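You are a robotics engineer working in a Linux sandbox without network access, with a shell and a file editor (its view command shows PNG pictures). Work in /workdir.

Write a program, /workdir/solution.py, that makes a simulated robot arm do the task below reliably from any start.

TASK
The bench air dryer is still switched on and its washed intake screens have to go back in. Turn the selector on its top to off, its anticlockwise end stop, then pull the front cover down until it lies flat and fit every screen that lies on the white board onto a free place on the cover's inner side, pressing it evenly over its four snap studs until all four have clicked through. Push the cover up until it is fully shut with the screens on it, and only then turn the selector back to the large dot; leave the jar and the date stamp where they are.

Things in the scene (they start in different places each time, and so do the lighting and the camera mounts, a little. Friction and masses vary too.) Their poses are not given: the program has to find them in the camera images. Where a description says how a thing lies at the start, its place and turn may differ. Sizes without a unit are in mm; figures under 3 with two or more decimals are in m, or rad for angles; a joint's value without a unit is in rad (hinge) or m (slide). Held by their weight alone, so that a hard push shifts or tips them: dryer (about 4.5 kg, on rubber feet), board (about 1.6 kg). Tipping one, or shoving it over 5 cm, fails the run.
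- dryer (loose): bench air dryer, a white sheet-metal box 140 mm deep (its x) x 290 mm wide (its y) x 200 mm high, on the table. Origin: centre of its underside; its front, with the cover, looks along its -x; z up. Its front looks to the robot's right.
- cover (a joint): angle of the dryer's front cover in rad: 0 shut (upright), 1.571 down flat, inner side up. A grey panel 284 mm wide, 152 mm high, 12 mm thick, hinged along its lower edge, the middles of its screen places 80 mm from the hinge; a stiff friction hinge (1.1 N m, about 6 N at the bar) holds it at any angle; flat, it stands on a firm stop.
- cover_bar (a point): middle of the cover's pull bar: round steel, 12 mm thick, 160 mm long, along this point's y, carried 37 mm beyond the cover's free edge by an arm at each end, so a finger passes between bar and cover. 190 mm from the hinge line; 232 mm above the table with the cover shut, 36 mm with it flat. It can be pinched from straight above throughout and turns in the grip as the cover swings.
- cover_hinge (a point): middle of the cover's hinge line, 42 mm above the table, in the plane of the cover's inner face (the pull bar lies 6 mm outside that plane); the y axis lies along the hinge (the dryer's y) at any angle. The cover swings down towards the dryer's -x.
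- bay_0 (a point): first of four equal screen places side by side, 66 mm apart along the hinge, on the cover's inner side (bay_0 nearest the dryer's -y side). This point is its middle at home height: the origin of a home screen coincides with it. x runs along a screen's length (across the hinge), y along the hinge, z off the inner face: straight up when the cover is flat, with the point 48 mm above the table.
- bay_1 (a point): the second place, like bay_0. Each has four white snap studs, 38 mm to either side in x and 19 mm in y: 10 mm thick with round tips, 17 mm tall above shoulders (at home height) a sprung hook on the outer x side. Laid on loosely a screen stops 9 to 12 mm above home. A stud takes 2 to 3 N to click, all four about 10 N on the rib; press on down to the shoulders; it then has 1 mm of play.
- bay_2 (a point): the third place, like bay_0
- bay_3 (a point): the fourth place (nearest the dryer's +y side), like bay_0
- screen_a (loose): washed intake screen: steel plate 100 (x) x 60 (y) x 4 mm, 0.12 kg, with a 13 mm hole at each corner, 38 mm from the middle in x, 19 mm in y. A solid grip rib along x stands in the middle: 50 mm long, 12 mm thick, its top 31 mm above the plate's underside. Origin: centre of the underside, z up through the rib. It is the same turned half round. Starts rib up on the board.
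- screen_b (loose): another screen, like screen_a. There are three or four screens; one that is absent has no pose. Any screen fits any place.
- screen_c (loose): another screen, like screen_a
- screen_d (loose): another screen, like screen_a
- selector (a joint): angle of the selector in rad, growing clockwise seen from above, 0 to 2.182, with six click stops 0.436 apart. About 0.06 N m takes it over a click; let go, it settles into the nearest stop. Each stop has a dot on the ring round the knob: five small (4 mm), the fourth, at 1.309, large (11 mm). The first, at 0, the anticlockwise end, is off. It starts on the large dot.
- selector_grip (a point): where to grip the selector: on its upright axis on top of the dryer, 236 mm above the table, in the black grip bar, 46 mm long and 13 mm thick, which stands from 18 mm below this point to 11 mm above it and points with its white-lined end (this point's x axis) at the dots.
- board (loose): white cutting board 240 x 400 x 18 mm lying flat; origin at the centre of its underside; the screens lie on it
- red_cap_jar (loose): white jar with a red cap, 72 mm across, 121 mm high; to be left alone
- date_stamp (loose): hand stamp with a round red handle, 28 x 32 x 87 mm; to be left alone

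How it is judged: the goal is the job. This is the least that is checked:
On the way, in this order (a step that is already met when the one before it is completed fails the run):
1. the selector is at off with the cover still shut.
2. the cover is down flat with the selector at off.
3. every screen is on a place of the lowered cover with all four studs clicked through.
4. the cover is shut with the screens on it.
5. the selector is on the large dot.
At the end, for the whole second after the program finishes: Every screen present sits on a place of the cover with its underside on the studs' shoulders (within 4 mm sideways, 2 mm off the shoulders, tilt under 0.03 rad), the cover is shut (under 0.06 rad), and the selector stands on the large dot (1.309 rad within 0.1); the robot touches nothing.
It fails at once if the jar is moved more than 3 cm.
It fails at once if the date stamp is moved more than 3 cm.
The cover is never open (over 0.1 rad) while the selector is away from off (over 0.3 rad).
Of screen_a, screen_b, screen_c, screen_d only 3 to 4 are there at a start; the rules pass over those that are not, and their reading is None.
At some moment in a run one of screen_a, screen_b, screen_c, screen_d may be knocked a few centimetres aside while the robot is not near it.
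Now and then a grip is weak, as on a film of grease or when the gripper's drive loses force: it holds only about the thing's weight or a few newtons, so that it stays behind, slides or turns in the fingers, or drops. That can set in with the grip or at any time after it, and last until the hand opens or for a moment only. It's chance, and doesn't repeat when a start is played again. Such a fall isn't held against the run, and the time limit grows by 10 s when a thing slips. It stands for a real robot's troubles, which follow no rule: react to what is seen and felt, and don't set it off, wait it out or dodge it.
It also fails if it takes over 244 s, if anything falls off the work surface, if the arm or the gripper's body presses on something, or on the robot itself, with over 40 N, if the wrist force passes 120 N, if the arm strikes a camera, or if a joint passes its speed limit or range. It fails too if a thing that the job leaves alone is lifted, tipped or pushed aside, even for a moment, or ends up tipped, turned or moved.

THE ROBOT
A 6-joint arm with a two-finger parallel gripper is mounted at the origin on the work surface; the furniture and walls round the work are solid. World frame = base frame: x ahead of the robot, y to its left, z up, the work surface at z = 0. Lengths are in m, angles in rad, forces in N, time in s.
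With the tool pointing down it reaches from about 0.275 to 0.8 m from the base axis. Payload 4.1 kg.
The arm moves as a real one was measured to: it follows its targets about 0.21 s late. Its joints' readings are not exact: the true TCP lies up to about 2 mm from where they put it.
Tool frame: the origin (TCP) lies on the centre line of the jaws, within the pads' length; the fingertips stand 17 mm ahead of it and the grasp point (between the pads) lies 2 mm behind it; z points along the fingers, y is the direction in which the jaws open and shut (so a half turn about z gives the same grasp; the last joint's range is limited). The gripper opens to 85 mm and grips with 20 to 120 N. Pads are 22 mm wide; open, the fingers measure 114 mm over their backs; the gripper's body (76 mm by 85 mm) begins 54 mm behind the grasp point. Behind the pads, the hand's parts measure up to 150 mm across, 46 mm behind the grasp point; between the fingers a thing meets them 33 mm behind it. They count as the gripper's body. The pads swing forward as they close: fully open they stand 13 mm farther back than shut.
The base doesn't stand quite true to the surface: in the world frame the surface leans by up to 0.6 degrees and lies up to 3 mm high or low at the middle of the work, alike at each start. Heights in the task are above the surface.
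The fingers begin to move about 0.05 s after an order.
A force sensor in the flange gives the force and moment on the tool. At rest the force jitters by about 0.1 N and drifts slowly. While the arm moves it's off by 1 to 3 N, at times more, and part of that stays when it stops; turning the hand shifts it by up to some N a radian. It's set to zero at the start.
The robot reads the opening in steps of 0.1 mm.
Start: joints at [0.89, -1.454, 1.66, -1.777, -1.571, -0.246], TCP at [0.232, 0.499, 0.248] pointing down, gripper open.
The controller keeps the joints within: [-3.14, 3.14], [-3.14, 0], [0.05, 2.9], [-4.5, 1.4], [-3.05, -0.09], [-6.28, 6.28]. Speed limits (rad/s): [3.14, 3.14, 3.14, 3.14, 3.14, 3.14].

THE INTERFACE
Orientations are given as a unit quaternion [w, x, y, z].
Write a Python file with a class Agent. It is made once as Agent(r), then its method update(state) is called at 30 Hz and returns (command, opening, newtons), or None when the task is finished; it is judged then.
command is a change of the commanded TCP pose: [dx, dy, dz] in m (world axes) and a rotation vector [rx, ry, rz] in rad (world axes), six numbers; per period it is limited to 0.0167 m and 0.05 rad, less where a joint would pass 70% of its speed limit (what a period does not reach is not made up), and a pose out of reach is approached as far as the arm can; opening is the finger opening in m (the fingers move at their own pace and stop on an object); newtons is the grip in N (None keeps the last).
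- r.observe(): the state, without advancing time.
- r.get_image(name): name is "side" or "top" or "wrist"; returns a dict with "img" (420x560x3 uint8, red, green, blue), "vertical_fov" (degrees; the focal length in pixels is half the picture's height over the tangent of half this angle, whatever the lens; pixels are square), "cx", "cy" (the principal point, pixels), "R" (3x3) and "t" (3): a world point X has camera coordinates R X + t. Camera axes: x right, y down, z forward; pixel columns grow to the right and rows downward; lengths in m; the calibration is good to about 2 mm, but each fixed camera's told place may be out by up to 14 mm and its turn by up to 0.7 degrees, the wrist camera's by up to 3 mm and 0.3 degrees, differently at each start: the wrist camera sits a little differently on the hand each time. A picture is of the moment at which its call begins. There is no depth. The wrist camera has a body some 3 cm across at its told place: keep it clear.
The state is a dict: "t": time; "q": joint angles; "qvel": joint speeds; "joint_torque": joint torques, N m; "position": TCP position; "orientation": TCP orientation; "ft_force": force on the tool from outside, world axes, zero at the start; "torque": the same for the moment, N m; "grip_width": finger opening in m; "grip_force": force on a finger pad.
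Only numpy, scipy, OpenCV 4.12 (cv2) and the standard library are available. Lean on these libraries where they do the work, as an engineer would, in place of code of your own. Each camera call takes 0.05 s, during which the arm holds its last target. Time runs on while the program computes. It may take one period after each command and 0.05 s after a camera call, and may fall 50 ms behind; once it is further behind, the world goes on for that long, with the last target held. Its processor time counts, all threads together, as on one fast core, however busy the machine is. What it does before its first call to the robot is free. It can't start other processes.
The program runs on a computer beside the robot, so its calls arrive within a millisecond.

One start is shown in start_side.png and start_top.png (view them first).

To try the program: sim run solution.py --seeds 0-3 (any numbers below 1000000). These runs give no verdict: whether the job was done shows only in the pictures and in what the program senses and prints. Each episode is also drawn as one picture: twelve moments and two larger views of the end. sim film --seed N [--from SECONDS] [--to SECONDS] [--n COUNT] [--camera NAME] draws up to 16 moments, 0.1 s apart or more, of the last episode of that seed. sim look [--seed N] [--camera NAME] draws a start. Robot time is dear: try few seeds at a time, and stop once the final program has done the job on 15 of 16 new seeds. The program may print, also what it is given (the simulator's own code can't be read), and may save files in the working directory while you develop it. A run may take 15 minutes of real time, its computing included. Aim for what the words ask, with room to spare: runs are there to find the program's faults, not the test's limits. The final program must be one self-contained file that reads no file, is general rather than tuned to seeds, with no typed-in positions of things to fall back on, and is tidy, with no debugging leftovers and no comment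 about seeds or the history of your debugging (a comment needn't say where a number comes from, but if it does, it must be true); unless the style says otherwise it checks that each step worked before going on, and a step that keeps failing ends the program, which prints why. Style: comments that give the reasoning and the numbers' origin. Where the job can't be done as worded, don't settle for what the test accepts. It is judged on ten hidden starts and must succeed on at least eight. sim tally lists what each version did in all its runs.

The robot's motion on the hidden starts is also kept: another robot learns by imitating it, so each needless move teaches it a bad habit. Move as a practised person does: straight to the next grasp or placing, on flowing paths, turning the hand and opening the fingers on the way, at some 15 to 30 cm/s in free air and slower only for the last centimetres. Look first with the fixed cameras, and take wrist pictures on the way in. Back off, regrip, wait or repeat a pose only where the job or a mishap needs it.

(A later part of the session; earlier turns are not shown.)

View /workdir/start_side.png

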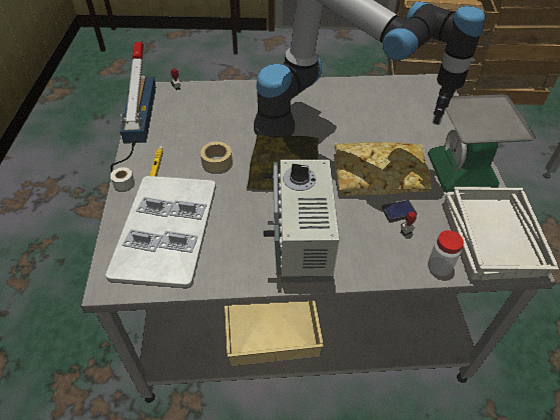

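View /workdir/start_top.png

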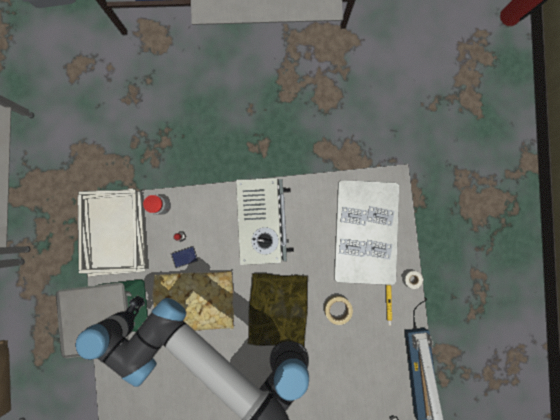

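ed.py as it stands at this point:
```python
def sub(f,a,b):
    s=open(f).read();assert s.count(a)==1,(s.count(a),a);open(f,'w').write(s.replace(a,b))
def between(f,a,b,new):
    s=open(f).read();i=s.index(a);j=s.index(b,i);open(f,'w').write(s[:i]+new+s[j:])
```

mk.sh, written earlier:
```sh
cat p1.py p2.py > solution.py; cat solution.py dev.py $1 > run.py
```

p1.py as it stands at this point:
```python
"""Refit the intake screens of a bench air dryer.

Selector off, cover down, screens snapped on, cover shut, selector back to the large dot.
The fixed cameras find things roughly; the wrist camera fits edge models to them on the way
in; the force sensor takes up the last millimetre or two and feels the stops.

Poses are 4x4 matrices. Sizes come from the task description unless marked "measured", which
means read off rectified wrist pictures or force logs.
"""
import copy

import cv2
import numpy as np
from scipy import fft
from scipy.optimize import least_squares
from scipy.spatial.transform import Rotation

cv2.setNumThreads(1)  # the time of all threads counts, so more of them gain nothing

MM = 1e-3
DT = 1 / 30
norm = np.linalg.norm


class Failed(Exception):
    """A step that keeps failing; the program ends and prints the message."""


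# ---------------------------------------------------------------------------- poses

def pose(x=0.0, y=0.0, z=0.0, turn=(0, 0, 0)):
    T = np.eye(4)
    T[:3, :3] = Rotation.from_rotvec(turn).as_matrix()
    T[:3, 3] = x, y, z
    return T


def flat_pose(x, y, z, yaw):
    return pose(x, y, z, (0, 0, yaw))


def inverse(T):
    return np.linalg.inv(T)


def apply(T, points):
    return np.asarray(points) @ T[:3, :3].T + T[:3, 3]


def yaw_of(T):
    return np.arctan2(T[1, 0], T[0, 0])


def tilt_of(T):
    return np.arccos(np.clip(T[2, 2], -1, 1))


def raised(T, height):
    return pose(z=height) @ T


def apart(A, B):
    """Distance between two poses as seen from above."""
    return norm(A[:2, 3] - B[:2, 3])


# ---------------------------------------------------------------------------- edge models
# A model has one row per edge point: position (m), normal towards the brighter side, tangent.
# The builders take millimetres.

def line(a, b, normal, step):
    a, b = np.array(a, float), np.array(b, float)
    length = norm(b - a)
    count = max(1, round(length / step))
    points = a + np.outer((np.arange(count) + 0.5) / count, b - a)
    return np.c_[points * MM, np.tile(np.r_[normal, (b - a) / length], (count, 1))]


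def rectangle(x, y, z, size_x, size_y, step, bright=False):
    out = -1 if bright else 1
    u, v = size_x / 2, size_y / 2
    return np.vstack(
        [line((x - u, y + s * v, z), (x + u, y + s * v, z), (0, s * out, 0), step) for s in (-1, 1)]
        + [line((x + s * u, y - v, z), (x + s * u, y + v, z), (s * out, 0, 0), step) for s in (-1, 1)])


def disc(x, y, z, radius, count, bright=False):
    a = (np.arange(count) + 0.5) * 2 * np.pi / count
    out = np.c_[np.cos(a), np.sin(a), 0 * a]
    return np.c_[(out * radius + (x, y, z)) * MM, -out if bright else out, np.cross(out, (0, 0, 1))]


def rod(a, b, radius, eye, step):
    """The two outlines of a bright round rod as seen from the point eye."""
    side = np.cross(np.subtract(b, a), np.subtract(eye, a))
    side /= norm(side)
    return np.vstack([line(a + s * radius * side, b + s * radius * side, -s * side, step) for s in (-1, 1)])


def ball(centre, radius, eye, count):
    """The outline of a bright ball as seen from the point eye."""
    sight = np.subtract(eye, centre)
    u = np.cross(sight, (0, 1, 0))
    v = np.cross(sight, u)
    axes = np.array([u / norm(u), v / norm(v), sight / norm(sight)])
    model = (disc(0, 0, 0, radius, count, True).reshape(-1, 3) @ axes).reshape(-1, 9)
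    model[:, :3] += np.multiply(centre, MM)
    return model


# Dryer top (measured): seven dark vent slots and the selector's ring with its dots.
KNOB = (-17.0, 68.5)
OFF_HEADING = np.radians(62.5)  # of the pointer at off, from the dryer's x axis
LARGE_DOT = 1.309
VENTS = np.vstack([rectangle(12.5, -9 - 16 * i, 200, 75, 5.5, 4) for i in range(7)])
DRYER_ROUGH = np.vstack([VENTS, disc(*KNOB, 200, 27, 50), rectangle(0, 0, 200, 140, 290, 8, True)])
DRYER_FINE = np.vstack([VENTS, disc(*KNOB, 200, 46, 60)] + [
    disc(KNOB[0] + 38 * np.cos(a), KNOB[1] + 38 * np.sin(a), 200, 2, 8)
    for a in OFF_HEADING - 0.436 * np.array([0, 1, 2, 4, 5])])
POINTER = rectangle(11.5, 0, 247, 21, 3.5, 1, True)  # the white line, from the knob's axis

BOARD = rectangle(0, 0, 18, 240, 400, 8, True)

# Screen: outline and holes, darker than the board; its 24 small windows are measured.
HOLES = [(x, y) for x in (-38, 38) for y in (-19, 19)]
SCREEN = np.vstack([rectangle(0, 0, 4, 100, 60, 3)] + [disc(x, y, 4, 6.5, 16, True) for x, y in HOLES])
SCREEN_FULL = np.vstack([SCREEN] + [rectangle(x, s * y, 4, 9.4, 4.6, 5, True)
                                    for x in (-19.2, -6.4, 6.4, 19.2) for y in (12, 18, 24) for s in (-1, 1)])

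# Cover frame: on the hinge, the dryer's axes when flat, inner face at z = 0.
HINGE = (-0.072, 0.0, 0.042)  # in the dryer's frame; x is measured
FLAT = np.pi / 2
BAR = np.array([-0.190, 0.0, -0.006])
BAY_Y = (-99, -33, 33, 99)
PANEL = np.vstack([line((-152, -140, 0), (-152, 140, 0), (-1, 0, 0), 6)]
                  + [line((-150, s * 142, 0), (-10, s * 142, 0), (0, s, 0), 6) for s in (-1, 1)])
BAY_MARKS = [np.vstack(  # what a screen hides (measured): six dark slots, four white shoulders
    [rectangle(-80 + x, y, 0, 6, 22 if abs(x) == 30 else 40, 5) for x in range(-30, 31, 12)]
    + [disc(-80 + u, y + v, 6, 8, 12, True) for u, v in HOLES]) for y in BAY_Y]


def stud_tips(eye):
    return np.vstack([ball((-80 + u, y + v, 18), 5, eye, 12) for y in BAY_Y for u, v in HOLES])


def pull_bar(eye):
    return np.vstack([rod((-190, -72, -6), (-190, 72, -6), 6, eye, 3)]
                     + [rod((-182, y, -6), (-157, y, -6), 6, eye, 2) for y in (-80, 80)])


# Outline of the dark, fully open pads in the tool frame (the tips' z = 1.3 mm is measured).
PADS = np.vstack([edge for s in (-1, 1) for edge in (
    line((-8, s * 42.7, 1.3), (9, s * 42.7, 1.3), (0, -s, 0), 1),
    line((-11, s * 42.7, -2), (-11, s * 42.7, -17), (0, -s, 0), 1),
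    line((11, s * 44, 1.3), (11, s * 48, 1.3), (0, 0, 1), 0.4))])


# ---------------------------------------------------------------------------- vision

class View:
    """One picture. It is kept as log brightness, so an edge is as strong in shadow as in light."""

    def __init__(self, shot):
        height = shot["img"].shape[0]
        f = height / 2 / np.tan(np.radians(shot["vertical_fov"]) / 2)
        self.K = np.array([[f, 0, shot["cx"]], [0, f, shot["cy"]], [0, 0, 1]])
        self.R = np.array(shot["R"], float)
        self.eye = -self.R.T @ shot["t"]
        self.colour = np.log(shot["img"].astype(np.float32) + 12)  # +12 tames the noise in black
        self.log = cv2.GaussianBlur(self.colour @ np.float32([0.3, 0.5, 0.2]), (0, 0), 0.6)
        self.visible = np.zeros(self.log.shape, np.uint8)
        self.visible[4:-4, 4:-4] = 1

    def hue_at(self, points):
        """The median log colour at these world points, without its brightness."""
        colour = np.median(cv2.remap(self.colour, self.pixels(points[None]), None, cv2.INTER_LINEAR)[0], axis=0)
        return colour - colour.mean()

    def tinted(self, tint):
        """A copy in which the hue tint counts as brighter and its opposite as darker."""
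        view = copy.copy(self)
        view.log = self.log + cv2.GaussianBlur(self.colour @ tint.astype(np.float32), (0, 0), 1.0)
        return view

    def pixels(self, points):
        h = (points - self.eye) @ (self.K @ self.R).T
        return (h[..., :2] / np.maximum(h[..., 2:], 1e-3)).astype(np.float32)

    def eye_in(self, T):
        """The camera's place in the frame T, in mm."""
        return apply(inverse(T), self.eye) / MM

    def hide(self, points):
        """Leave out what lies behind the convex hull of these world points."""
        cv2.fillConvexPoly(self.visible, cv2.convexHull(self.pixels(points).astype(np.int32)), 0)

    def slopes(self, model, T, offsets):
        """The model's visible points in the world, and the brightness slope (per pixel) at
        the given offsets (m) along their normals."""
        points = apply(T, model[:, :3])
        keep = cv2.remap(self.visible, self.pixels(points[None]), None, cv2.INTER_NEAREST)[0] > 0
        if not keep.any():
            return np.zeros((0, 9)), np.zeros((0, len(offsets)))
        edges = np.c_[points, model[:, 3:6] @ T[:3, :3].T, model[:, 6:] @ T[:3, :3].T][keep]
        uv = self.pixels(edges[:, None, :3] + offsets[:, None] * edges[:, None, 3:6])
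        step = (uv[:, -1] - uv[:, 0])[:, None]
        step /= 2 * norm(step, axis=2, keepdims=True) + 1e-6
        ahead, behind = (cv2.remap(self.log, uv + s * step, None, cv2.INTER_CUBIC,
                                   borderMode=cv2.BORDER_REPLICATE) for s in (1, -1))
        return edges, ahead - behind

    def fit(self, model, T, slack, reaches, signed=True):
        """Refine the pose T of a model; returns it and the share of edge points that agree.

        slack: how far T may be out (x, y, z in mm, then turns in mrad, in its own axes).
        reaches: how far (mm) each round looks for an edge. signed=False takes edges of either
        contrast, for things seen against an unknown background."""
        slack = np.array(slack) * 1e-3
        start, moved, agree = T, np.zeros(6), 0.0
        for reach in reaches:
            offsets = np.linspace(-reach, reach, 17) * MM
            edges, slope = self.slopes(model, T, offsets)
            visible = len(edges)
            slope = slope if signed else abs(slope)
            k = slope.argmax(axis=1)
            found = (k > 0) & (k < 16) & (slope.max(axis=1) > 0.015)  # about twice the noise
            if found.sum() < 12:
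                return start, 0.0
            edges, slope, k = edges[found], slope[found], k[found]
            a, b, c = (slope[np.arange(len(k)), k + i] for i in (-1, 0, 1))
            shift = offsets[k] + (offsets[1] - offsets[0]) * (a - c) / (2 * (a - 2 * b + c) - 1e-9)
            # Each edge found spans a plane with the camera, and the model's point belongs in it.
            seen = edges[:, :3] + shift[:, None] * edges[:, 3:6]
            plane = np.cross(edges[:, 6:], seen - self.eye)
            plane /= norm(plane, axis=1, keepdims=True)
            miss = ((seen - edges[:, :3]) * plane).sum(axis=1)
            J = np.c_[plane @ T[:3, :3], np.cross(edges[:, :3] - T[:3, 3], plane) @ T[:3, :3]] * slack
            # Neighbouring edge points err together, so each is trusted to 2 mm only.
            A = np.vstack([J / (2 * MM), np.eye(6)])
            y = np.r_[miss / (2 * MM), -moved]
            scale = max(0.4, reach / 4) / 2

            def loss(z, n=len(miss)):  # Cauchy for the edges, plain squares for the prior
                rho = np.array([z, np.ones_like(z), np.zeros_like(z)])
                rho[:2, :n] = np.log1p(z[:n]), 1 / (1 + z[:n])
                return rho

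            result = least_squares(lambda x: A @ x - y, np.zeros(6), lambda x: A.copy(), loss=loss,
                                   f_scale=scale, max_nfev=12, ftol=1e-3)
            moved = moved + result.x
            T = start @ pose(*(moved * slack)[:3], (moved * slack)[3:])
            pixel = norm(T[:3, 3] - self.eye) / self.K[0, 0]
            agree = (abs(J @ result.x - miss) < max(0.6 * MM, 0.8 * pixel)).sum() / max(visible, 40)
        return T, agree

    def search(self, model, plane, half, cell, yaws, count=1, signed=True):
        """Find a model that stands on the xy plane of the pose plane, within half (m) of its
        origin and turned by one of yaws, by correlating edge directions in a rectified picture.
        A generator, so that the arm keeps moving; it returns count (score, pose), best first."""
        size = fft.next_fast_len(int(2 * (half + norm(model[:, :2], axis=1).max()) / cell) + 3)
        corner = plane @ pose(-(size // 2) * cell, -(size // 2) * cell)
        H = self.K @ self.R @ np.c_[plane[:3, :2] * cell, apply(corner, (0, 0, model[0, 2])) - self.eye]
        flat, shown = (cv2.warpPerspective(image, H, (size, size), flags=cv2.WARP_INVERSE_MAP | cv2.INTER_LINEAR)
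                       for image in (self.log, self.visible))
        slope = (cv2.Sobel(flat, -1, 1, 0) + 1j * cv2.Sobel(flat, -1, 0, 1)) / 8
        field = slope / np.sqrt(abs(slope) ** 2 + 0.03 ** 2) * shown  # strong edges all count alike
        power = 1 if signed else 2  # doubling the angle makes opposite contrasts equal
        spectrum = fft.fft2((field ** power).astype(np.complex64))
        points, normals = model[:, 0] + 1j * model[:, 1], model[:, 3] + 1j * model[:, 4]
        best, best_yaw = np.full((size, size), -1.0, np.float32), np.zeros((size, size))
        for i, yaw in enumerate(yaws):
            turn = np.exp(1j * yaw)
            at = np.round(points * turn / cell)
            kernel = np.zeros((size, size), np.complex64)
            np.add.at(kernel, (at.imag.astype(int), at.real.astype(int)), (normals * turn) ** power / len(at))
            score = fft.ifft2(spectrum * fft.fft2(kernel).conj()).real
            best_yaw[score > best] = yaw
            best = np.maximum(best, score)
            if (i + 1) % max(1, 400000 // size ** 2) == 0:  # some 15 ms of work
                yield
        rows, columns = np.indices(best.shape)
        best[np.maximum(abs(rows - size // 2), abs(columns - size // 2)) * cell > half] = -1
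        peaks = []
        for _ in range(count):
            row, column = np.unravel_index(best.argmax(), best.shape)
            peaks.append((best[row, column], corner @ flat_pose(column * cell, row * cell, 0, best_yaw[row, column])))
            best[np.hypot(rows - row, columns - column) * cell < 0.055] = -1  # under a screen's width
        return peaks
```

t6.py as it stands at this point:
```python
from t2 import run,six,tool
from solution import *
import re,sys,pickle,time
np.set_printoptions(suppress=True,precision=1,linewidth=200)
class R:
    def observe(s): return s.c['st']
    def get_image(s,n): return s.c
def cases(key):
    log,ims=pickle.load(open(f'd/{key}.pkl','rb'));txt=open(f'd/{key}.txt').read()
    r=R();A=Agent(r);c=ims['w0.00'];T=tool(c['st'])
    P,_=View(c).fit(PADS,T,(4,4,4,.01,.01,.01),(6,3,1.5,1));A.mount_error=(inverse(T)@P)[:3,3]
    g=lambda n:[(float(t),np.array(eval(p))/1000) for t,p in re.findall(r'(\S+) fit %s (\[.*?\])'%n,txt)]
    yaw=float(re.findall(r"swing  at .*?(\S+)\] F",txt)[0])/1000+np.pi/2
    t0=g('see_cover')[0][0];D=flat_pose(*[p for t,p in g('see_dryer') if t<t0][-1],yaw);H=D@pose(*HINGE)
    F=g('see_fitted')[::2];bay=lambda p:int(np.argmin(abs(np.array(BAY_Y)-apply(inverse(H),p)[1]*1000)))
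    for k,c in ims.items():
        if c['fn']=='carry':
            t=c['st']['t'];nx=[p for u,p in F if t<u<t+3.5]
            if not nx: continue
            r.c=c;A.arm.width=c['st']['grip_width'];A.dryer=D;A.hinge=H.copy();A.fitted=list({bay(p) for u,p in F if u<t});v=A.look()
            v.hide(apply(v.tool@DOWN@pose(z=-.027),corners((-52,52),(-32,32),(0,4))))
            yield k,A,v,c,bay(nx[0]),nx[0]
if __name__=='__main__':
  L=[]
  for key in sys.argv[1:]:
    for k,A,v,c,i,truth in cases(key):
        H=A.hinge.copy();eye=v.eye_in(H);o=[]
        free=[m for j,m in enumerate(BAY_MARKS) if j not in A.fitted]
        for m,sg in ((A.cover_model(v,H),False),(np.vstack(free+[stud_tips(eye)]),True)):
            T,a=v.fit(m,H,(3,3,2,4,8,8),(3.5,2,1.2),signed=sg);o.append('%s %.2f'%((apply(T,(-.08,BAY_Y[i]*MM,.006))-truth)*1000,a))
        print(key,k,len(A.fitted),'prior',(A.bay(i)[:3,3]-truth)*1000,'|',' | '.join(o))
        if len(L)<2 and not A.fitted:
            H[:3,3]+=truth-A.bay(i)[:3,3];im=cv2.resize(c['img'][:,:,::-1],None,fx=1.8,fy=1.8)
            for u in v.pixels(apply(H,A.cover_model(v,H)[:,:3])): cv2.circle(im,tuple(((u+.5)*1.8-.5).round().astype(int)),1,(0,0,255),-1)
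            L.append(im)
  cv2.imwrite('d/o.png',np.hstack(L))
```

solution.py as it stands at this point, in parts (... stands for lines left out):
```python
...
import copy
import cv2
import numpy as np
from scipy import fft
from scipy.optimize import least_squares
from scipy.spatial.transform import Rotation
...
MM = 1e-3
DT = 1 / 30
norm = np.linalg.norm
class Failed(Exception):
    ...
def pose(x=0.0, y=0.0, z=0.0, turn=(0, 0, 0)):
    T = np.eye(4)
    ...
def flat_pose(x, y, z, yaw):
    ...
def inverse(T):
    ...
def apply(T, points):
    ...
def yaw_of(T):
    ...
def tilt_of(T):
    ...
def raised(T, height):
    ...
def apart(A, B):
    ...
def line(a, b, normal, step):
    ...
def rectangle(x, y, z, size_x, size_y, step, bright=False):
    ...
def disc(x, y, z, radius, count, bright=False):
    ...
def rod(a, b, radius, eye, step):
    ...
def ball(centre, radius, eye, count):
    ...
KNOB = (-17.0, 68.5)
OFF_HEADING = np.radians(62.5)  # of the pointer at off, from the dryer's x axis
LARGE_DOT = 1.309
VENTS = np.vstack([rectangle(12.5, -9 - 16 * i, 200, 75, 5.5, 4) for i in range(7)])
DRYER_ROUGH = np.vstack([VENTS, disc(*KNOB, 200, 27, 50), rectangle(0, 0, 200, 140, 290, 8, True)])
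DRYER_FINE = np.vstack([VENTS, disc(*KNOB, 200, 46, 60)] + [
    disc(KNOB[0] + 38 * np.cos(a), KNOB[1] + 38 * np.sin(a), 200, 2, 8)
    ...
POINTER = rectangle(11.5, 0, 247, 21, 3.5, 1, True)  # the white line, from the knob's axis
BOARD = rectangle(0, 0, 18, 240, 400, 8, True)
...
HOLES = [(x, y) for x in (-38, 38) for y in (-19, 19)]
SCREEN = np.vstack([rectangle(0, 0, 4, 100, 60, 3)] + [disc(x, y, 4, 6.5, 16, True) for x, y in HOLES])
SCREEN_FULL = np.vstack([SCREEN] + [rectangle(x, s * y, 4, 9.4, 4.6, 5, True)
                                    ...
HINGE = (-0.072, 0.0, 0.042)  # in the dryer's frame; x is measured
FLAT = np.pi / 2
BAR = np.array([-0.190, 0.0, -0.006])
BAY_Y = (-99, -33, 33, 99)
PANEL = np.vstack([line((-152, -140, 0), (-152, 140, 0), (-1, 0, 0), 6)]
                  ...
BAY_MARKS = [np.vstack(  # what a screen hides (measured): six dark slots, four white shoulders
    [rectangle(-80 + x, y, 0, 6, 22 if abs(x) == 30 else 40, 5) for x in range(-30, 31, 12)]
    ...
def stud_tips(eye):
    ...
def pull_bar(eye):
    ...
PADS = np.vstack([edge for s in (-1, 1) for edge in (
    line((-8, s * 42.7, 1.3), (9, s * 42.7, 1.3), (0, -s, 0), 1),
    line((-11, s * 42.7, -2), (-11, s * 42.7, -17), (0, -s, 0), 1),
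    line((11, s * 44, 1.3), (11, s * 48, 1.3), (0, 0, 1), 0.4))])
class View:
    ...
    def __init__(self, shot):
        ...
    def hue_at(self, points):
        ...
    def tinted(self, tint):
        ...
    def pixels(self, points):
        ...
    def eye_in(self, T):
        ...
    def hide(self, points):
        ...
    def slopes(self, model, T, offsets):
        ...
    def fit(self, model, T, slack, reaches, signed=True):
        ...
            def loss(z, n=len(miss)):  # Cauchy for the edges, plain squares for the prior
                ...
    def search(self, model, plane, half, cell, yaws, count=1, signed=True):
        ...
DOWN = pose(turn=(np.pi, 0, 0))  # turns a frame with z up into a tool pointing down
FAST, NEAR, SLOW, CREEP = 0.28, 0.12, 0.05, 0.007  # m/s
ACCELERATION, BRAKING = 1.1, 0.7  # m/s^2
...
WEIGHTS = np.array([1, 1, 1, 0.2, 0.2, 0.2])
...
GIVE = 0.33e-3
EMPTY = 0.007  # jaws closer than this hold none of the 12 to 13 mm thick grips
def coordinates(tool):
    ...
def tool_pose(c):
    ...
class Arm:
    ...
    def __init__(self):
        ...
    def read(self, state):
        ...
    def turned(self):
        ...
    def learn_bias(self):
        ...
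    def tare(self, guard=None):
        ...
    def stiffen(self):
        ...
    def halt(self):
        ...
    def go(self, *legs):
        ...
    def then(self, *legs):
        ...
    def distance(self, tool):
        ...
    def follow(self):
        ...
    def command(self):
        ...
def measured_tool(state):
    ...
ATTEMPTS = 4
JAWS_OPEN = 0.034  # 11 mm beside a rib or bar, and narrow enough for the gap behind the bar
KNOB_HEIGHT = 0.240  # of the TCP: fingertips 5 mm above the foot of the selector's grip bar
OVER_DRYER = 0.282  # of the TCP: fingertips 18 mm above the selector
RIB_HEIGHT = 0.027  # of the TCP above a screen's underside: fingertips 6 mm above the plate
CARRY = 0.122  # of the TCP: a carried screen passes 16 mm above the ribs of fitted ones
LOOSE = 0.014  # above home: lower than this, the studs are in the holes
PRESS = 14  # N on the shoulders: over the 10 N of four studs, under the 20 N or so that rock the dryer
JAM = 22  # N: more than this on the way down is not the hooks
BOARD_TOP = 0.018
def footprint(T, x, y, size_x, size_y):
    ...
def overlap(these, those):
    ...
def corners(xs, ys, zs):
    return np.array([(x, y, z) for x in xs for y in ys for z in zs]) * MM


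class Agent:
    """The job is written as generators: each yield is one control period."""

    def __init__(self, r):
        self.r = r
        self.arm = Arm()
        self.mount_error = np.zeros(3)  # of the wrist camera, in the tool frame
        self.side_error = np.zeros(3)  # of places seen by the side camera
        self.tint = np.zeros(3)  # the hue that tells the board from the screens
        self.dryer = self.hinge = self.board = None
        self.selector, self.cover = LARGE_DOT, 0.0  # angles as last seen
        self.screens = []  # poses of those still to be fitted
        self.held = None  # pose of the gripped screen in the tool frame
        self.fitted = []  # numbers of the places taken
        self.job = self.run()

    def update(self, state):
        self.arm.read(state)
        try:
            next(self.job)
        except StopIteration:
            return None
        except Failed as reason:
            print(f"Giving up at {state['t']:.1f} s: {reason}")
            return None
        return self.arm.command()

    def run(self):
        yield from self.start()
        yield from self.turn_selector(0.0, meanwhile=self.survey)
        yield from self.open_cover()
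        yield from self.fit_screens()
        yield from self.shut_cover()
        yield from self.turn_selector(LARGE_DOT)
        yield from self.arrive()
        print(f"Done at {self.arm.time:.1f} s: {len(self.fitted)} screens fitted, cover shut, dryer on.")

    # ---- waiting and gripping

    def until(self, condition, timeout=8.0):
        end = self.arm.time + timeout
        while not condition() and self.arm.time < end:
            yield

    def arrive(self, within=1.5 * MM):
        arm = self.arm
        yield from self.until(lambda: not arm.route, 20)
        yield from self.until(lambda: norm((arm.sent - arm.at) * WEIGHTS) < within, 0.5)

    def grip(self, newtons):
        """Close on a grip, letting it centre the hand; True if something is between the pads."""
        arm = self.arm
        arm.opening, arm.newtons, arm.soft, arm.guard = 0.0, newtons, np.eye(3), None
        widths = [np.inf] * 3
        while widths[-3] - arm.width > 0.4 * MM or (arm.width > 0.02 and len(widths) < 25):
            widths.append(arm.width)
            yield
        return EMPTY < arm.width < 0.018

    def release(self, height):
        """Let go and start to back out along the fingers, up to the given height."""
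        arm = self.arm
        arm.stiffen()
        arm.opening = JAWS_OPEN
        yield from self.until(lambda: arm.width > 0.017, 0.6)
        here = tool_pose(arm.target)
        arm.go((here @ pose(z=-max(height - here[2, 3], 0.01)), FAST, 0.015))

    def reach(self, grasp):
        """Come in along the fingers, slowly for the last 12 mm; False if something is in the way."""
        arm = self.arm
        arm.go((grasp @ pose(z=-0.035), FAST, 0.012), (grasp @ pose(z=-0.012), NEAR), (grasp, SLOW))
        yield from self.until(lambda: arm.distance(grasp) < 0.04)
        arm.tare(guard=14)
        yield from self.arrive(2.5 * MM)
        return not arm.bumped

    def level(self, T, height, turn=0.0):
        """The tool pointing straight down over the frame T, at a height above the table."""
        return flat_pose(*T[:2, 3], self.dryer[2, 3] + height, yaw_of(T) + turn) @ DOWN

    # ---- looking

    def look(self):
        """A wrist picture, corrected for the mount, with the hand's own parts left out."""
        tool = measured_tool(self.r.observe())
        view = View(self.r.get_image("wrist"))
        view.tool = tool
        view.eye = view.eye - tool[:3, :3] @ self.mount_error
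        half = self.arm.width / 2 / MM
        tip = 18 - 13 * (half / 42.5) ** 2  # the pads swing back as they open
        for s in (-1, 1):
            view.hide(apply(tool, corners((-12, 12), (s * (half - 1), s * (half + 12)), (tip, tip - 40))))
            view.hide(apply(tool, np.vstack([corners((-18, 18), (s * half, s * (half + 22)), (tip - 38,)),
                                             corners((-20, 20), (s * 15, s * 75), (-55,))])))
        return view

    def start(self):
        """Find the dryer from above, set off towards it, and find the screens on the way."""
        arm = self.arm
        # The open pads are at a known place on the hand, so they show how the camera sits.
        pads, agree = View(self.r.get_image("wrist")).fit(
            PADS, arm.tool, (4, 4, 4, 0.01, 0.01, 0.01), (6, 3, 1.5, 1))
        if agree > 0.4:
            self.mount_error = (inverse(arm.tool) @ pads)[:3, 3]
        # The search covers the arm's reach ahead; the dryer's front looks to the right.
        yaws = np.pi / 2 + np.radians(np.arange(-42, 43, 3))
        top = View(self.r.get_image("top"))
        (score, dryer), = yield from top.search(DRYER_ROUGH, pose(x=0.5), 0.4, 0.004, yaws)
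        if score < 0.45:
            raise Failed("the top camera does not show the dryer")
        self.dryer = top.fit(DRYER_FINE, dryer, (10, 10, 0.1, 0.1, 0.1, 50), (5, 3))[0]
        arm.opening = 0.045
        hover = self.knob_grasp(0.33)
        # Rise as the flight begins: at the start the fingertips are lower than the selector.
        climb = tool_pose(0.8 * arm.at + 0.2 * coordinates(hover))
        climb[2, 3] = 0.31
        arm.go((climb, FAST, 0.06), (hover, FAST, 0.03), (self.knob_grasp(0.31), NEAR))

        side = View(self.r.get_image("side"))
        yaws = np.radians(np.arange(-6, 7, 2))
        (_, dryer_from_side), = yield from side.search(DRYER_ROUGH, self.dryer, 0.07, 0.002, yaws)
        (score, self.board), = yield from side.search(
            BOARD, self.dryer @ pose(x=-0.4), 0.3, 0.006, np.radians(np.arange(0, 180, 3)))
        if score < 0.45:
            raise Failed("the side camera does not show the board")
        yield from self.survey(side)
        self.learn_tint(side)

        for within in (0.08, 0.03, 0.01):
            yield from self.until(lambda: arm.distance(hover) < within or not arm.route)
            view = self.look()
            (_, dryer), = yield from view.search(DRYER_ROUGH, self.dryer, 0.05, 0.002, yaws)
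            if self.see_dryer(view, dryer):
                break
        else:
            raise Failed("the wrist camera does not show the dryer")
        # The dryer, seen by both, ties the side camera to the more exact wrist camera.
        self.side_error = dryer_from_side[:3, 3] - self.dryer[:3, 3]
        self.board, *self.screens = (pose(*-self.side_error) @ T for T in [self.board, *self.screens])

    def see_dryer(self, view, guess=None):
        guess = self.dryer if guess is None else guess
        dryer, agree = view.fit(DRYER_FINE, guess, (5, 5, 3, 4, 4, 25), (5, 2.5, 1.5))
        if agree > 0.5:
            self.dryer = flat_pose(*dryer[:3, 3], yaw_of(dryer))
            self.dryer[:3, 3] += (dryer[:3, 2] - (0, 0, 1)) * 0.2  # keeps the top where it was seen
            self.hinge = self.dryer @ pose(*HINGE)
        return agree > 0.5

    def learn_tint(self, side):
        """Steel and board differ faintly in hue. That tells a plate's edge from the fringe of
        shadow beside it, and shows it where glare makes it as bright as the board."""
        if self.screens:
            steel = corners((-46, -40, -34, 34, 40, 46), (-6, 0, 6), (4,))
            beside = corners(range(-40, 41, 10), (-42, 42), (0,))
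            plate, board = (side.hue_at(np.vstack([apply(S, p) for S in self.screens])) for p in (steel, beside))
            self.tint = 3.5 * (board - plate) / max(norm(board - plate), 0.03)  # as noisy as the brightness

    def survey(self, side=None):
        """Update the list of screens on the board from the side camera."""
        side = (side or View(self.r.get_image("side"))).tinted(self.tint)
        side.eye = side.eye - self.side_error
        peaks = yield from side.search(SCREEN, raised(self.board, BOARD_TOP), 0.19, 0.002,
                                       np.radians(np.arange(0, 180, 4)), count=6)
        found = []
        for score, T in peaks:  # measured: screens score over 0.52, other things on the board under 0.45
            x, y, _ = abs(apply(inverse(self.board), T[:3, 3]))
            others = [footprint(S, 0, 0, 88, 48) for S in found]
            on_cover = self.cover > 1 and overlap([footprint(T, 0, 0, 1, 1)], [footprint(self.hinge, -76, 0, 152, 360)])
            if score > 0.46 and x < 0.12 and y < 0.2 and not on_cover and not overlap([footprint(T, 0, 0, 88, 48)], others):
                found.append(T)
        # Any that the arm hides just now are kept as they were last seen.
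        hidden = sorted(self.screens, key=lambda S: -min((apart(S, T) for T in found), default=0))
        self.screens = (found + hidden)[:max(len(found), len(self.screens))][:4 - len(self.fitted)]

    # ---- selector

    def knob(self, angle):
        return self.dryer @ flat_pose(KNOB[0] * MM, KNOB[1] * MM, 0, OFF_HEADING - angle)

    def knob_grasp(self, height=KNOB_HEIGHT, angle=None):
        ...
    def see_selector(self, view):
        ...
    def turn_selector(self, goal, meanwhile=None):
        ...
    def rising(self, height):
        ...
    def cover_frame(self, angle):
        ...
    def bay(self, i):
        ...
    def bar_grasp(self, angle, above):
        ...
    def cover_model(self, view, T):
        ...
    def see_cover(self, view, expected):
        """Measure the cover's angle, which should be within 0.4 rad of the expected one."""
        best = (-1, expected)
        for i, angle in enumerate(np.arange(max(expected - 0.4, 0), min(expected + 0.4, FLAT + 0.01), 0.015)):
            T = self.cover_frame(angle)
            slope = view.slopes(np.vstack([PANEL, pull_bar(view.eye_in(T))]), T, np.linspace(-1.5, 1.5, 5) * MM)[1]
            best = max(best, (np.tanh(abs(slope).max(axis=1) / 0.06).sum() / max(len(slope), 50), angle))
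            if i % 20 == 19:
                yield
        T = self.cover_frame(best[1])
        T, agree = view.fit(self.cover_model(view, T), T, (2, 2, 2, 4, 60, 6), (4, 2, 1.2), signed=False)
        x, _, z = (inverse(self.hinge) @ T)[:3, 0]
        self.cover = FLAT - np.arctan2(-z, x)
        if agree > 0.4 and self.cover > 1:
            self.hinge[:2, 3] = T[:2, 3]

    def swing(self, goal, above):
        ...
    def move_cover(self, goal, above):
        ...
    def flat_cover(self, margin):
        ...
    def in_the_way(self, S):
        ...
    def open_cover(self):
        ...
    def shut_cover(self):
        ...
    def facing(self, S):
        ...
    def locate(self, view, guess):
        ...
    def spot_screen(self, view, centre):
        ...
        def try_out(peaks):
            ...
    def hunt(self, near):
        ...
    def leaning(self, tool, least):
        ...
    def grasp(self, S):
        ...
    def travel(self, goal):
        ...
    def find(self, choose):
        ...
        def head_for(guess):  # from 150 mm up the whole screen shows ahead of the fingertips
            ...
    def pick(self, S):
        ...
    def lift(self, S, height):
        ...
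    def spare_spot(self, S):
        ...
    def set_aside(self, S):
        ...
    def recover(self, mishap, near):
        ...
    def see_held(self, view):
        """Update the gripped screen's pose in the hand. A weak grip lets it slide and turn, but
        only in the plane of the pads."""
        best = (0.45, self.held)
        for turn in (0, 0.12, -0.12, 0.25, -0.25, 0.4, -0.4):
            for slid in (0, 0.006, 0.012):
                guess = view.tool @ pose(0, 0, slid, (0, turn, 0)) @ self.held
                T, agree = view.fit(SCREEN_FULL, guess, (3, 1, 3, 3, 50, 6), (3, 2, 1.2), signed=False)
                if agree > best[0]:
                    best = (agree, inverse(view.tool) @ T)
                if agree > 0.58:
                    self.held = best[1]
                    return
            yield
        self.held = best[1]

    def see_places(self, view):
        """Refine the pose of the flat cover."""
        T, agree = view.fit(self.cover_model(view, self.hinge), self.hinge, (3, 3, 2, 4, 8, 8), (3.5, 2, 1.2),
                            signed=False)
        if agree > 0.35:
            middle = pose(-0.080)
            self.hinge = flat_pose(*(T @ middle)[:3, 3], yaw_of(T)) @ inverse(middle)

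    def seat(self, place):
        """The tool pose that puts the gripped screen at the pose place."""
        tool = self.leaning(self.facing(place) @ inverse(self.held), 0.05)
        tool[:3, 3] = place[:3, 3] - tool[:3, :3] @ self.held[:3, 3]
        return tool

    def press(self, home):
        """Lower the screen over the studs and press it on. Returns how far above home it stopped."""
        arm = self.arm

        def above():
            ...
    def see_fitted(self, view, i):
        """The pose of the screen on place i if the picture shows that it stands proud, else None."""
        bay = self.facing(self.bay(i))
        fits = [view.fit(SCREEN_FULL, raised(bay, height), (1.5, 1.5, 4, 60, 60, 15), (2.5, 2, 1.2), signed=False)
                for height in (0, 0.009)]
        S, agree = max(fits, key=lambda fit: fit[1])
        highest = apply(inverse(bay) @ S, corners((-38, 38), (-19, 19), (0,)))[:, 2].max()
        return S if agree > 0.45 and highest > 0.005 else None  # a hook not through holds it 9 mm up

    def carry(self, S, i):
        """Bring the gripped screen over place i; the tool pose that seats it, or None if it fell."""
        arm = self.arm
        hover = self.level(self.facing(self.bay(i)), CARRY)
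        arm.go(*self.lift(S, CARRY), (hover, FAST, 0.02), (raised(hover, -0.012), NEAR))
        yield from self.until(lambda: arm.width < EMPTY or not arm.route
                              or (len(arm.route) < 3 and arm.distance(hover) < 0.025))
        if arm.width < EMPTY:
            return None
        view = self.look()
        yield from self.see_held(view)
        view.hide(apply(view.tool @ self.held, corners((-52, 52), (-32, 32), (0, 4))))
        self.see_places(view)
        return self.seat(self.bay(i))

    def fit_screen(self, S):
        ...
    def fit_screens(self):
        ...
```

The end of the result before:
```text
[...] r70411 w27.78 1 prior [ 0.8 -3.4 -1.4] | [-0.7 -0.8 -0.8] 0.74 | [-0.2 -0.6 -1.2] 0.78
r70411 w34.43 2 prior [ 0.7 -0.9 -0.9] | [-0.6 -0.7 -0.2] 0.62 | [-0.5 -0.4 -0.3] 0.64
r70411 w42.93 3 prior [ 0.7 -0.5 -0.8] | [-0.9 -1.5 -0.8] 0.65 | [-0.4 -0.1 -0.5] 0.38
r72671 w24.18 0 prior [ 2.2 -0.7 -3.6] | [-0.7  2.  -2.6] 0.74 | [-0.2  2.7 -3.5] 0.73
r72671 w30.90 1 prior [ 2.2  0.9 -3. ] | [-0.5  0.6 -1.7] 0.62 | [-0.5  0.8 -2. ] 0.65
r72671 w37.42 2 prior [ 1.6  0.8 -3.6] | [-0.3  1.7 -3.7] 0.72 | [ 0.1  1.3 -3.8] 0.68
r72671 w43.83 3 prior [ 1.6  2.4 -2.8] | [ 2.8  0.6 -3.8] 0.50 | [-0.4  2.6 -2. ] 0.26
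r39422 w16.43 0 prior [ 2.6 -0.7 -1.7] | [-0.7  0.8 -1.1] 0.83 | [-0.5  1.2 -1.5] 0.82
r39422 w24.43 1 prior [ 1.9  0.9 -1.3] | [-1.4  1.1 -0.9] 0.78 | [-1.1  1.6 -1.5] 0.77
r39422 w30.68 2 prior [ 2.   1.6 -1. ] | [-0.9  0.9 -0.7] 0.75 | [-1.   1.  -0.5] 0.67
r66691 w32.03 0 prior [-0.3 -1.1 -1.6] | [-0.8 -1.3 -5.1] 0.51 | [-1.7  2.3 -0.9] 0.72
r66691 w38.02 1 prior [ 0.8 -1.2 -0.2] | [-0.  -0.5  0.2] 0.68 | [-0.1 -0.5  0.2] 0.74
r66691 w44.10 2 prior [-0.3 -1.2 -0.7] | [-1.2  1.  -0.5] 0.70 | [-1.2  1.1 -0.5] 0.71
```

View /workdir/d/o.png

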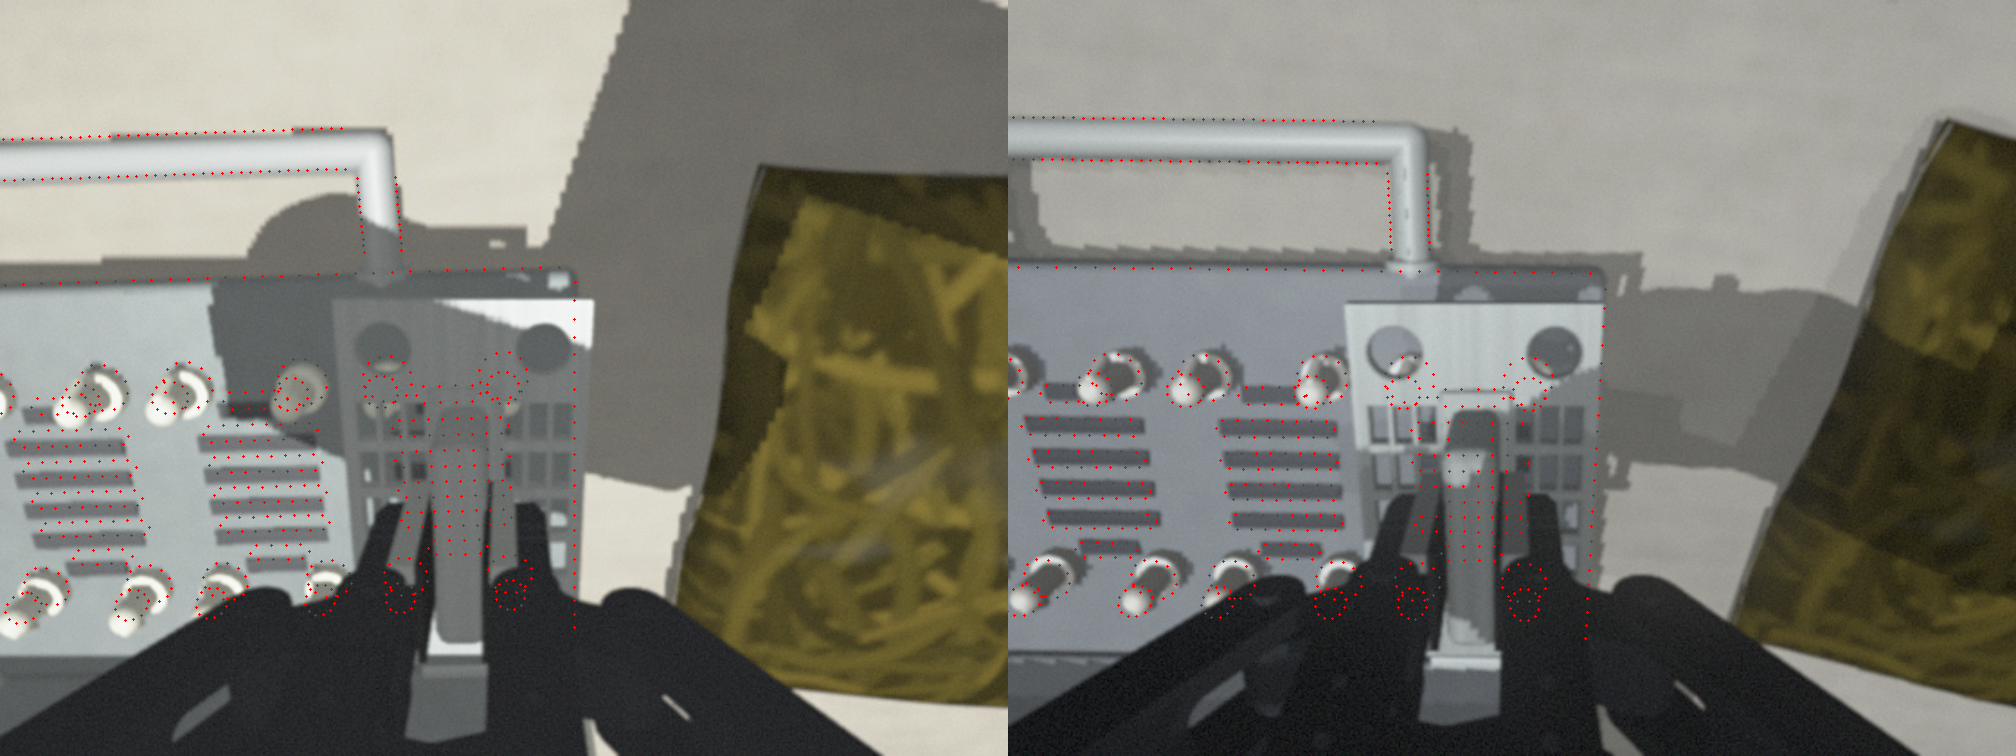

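```bash
cd /workdir; python3 - <<'E'
from ed import *
import re
sub('p1.py','''# A model has one row per edge point: position (m), normal towards the brighter side, tangent.
# The builders take millimetres.''','''# A model has one row per edge point: position (m), normal towards the brighter side, tangent,
# and 1 if either side may be the brighter. The builders take millimetres.''')
sub('p1.py','np.r_[normal, (b - a) / length]','np.r_[normal, (b - a) / length, 0]')
sub('p1.py','np.cross(out, (0, 0, 1))]','np.cross(out, (0, 0, 1)), 0 * a]')
sub('p1.py','''    model = (disc(0, 0, 0, radius, count, True).reshape(-1, 3) @ axes).reshape(-1, 9)
    model[:, :3] += np.multiply(centre, MM)
    return model
''','''    model = disc(0, 0, 0, radius, count, True)
    model[:, :9] = (model[:, :9].reshape(-1, 3) @ axes).reshape(-1, 9)
    model[:, :3] += np.multiply(centre, MM)
    return model


def either(*models):
    """For edges seen against an unknown background."""
    return np.c_[np.vstack(models)[:, :9], np.ones(sum(map(len, models)))]
''')
sub('p1.py','"""The two outlines of a bright round rod','"""The two outlines of a round rod')
between('p1.py','SCREEN_FULL =','# Cover frame','''SCREEN_FULL = either(SCREEN, *(rectangle(x, s * y, 4, 9.4, 4.6, 5)
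                               for x in (-19.2, -6.4, 6.4, 19.2) for y in (12, 18, 24) for s in (-1, 1)))

''')
between('p1.py','PANEL =','BAY_MARKS','''PANEL = either(line((-152, -140, 0), (-152, 140, 0), (-1, 0, 0), 6),
               *(line((-150, s * 142, 0), (-10, s * 142, 0), (0, s, 0), 6) for s in (-1, 1)))
''')
between('p1.py','    return np.vstack([rod(','# Outline of the dark','''    return either(rod((-190, -72, -6), (-190, 72, -6), 6, eye, 3),
                  *(rod((-182, y, -6), (-157, y, -6), 6, eye, 2) for y in (-80, 80)))


''')
sub('p1.py','model[:, 6:] @','model[:, 6:9] @')
sub('p1.py','        return edges, ahead - behind','        return edges, np.where(model[keep, 9:] > 0, abs(ahead - behind), ahead - behind)')
sub('p1.py','reaches, signed=True):','reaches):')
sub('p1.py',''' signed=False takes edges of either
        contrast, for things seen against an unknown background."""''','"""')
sub('p1.py','            slope = slope if signed else abs(slope)\n','')
sub('p1.py','count=1, signed=True','count=1')
sub('p1.py','power = 1 if signed else 2','power = 2 if model[0, 9] else 1')
between('p2.py','    def see_places(','    def seat','''    def see_places(self, view):
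        """Refine the pose of the flat cover. Its slots repeat, so a poor fit is begun again nearby."""
        model, best = self.cover_model(view, self.hinge), (0.4, self.hinge)
        for x, y in ((0, 0), (3, 0), (-3, 0), (0, 3), (0, -3)):
            T, agree = view.fit(model, self.hinge @ pose(x * MM, y * MM), (3, 3, 1, 4, 8, 6), (3, 2, 1.2))
            if agree > best[0]:
                best = (agree, T)
            if agree > 0.65:
                break
            yield
        middle = pose(-0.080)
        self.hinge = flat_pose(*(best[1] @ middle)[:3, 3], yaw_of(best[1])) @ inverse(middle)

''')
sub('p2.py','        self.see_places(view)','        yield from self.see_places(view)')
s=open('p2.py').read();s=re.sub(r',\s*signed=False','',s).replace('abs(slope).max','slope.max').replace('highest > 0.005','highest > 0.0065');open('p2.py','w').write(s)
sub('p2.py','''                if agree > 0.58:
                    self.held = best[1]
                    return
            yield
''','''                if agree > 0.58:
                    self.held = best[1]
                    return
            if self.arm.width < EMPTY:
                return
            yield
''')
s=open('t6.py').read();i=s.index("        H=A.hinge.copy();eye");s=s[:i]+'''        p0=(A.bay(i)[:3,3]-truth)*1000;L=[];f=v.fit
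        def ff(*a,**k):
            o=f(*a,**k);L.append(round(float(o[1]),2));return o
        v.fit=ff;run(A.see_places(v));print(key,k,len(A.fitted),p0,(A.bay(i)[:3,3]-truth)*1000,L)
'''
open('t6.py','w').write(s)
E
sh mk.sh; python3 t6.py r76828 r89488 r15896 r31679 r70411 r72671 r39422 r66691; awk '$1>30' d/r76828.txt | grep -E "fitted|release" | head -4; grep -E "COVER|see_cover \[|see_dryer" d/r76828.txt
```

```text
r76828 w29.02 0 [ 0.9 -3.3  4.5] [-0.5  1.6  5. ] [0.3, 0.77]
r89488 w22.32 0 [ 4.2 -1.7 -1.6] [-0.5  0.  -1.5] [0.6, 0.58, 0.18, 0.76]
r89488 w36.07 1 [ 3.8 -0.6 -1.3] [-0.5 -0.3 -1.4] [0.55, 0.56, 0.17, 0.72]
r89488 w47.87 2 [ 3.5  0.7 -1.4] [-0.6 -0.1 -1.5] [0.52, 0.48, 0.49, 0.6, 0.45]
r89488 w60.65 3 [ 2.8  1.5 -1.2] [-0.7 -0.6 -0.8] [0.44, 0.42, 0.49, 0.53, 0.47]
r15896 w21.35 0 [ 2.9  0.1 -1.4] [-0.4 -0.1 -0.5] [0.66]
r15896 w34.50 1 [ 3.5 -0.3 -1.5] [ 0.8  0.1 -1. ] [0.79]
r15896 w41.40 2 [ 2.1 -0.4 -1.4] [-0.4 -1.8 -0.9] [0.67]
r15896 w53.63 3 [ 2.7  1.2 -1.1] [-0.8 -0.2 -1.1] [0.54, 0.56, 0.5, 0.65]
r31679 w31.61 0 [ 2.1 -1.2 -1.4] [-0.6  0.1 -1.1] [0.77]
r31679 w43.91 1 [ 2.9 -0.1 -1.3] [ 0.1  0.2 -1.1] [0.76]
r31679 w49.77 2 [ 2.3 -0.6 -2. ] [-0.5 -1.3 -1.7] [0.68]
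r31679 w63.38 3 [ 3.1 -2.3 -1.1] [-0.5 -0.  -0.8] [0.68]
r70411 w18.92 0 [ 1.  -2.2 -1.3] [-0.7 -0.5 -0.7] [0.72]
r70411 w27.78 1 [ 0.8 -3.4 -1.4] [-0.7 -0.8 -0.9] [0.74]
r70411 w34.43 2 [ 0.7 -0.9 -0.9] [-0.5 -0.7 -0.6] [0.6, 0.59, 0.63, 0.6, 0.53]
r70411 w42.93 3 [ 0.7 -0.5 -0.8] [-1.  -1.5 -0.9] [0.64, 0.65, 0.69]
r72671 w24.18 0 [ 2.2 -0.7 -3.6] [-0.7  1.8 -2.8] [0.71]
r72671 w30.90 1 [ 2.2  0.9 -3. ] [-0.6  0.6 -1.9] [0.59, 0.26, 0.4, 0.59, 0.39]
r72671 w37.42 2 [ 1.6  0.8 -3.6] [-0.2  1.5 -3.8] [0.68]
r72671 w43.83 3 [ 1.6  2.4 -2.8] [-2.2  0.6 -2.6] [0.45, 0.39, 0.5, 0.52, 0.35]
r39422 w16.43 0 [ 2.6 -0.7 -1.7] [-0.7  0.8 -1.1] [0.81]
r39422 w24.43 1 [ 1.9  0.9 -1.3] [-1.4  1.1 -0.9] [0.77]
r39422 w30.68 2 [ 2.   1.6 -1. ] [-1.   0.9 -0.6] [0.77]
r66691 w32.03 0 [-0.3 -1.1 -1.6] [-1.5  2.5 -1.3] [0.39, 0.72]
r66691 w38.02 1 [ 0.8 -1.2 -0.2] [-0.1 -0.5  0.2] [0.65]
r66691 w44.10 2 [-0.3 -1.2 -0.7] [-1.2  1.  -0.5] [0.7]
30.57 == fit_screens/fit_screen/release  at [424.0, 26.8, 69.8, -1.0, -2.7, -1529.0] F [-4.1, -2.5, 23.1] w 10.9 cover 1.571
31.01 fit see_fitted [423.7, 26.6, 41.8] d=[-0.4, 0.4, 1.4, -2.9, -19.4, -1.3] agree 0.39
31.01 fit see_fitted [424.1, 26.8, 49.3] d=[-0.6, 0.9, -0.1, -8.9, -0.4, -0.1] agree 0.83
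32.76 == fit_screens/fit_screen/release  at [425.0, 26.2, 74.8, -2.1, -2.5, -1529.5] F [-7.7, -7.0, 23.0] w 10.7 cover 1.571
2.98 fit see_dryer [519.2, 180.8, -2.4] d=[0.9, -0.6, -2.4, 1.0, 0.1, -0.3] agree 0.95
3.54 fit see_dryer [519.0, 181.9, -3.3] d=[1.1, 0.5, -0.9, 1.1, 0.0, 3.3] agree 0.95
6.81 fit see_dryer [517.2, 181.0, -0.9] d=[-0.9, 2.0, 2.4, 0.5, -0.1, 2.2] agree 0.92
7.66 fit see_dryer [516.7, 179.6, -1.7] d=[-1.4, 0.7, -0.9, 0.5, 0.1, 0.5] agree 0.95
11.82 fit see_cover [517.1, 108.4, 41.0] d=[0.8, 2.9, 0.8, 0.4, -22.7, -5.1] agree 0.58
11.82 COVER expected 1.548 seen 1.546
```

```bash
cd /workdir; python3 - <<'E'
from ed import *
sub('p2.py','''        yield from self.see_held(view)
''','''        yield from self.see_held(view)
        if arm.width < EMPTY:
            return None
''')
between('p2.py','        found = []\n','    # ---- selector','''        # Measured: screens score over 0.52 and other things on the board under 0.45, or up to 0.5 once
        # cover and hand are near. From then on it takes a clearer match to add one to the count.
        clear = 0.55 if self.cover > 1 and len(self.screens) + len(self.fitted) >= 3 else 0.46
        panel = [footprint(self.hinge, -76, 0, 152, 360)] if self.cover > 1 else []  # as it looks from the side
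        found = []
        for score, T in peaks:
            x, y, _ = abs(apply(inverse(self.board), T[:3, 3]))
            if (score > (0.46 if len(found) < len(self.screens) else clear) and x < 0.12 and y < 0.2
                    and not overlap([footprint(T, 0, 0, 1, 1)], panel)
                    and not overlap([footprint(T, 0, 0, 88, 48)], [footprint(S, 0, 0, 88, 48) for S in found])):
                found.append(T)
        # Any that the arm hides just now are kept as they were last seen.
        hidden = sorted(self.screens, key=lambda S: -min((apart(S, T) for T in found), default=0))
        self.screens = (found + hidden)[:max(len(found), len(self.screens))][:4 - len(self.fitted)]

''')
E
cat > inj2.py <<'E'
_I=dict(done=set(),on=None)
_itw=_A.in_the_way
def _w(s,S): return _itw(s,S) if 'swung' in _I else False
_A.in_the_way=_w
def inject(s,st,o,ph):
    a=s.arm;t=st['t'];k=int(abs(s.board[0,3])*1e6)%3 if s.board is not None else 0
    if ph.endswith('swing'): _I['swung']=1
    def fire(n):
        if n not in _I['done']: _I['done'].add(n);_I['on']=n;_I['t']=t;print('inject',n,round(t,1),round(s.cover,2))
    if ph=='turn_selector' and a.opening==0 and -1.15<a.at[5]-yaw_of(s.dryer)+np.pi/2<-.8: fire('sel%d'%bool(s.fitted))
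    if ph.startswith('open') and ph.endswith('swing') and s.cover>(.9,1.3,1.45)[k] and not any(_itw(s,S) for S in s.screens): fire('open')
    if ph.startswith('shut') and ph.endswith('swing') and s.cover<(.9,1.3,1.5)[k]: fire('shut')
    if a.opening>0 or (_I['on']=='shut' and t>_I['t']+.3): _I['on']=None
    return (o[0],.055 if _I['on'][0:3]=='sel' else .026,o[2]) if _I['on'] else o
E
sh mk.sh inj2.py; sim run run.py --seeds 5,13,21
```

```text
seed 5: ran (72.15 s)
  peaks (forces smoothed over 0.04 s; joint_speed as a share of its limit): {'wrist_N': 114.52, 'joint_speed': 0.46}
  printed:
    inject sel0 5.8 0.0
    The selector is not at 0.00 rad; turning it again.
    The cover stands at -0.01 rad, not 1.57 (blocked).
    inject open 30.3 1.45
    The cover stands at 1.50 rad, not 1.57 (slipped).
    inject shut 57.0 1.5
    The cover stands at 1.47 rad, not 0.00 (slipped).
    inject sel1 66.0 0.0
    The selector is not at 1.31 rad; turning it again.
    Done at 70.8 s: 3 screens fitted, cover shut, dryer on.
    KEY r21900
seed 13: ran (62.63 s)
  peaks (forces smoothed over 0.04 s; joint_speed as a share of its limit): {'wrist_N': 27.14, 'joint_speed': 0.46}
  printed:
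    inject sel0 5.6 0.0
    The selector is not at 0.00 rad; turning it again.
    inject open 13.8 1.46
    The cover stands at 1.51 rad, not 1.57 (slipped).
    inject shut 42.5 1.5
    The cover stands at 1.46 rad, not 0.00 (slipped).
    The cover stands at 0.06 rad, not 0.00 (stop).
    The cover stands at 0.04 rad, not 0.00 (stop).
    inject sel1 56.5 0.0
    The selector is not at 1.31 rad; turning it again.
    Done at 61.2 s: 3 screens fitted, cover shut, dryer on.
    KEY r93306
seed 21: ran (49.4 s)
  peaks (forces smoothed over 0.04 s; joint_speed as a share of its limit): {'wrist_N': 45.25, 'joint_speed': 0.46}
  printed:
    inject sel0 5.8 0.0
    The selector is not at 0.00 rad; turning it again.
    inject shut 37.9 0.89
    inject sel1 43.2 0.0
    The selector is not at 1.31 rad; turning it again.
    Done at 48.0 s: 3 screens fitted, cover shut, dryer on.
    KEY r76774
seed 5 drawn, picture: /workdir/pics/film_60_5.png
seed 13 drawn, picture: /workdir/pics/film_60_13.png
seed 21 drawn, picture: /workdir/pics/film_60_21.png
3 run
```

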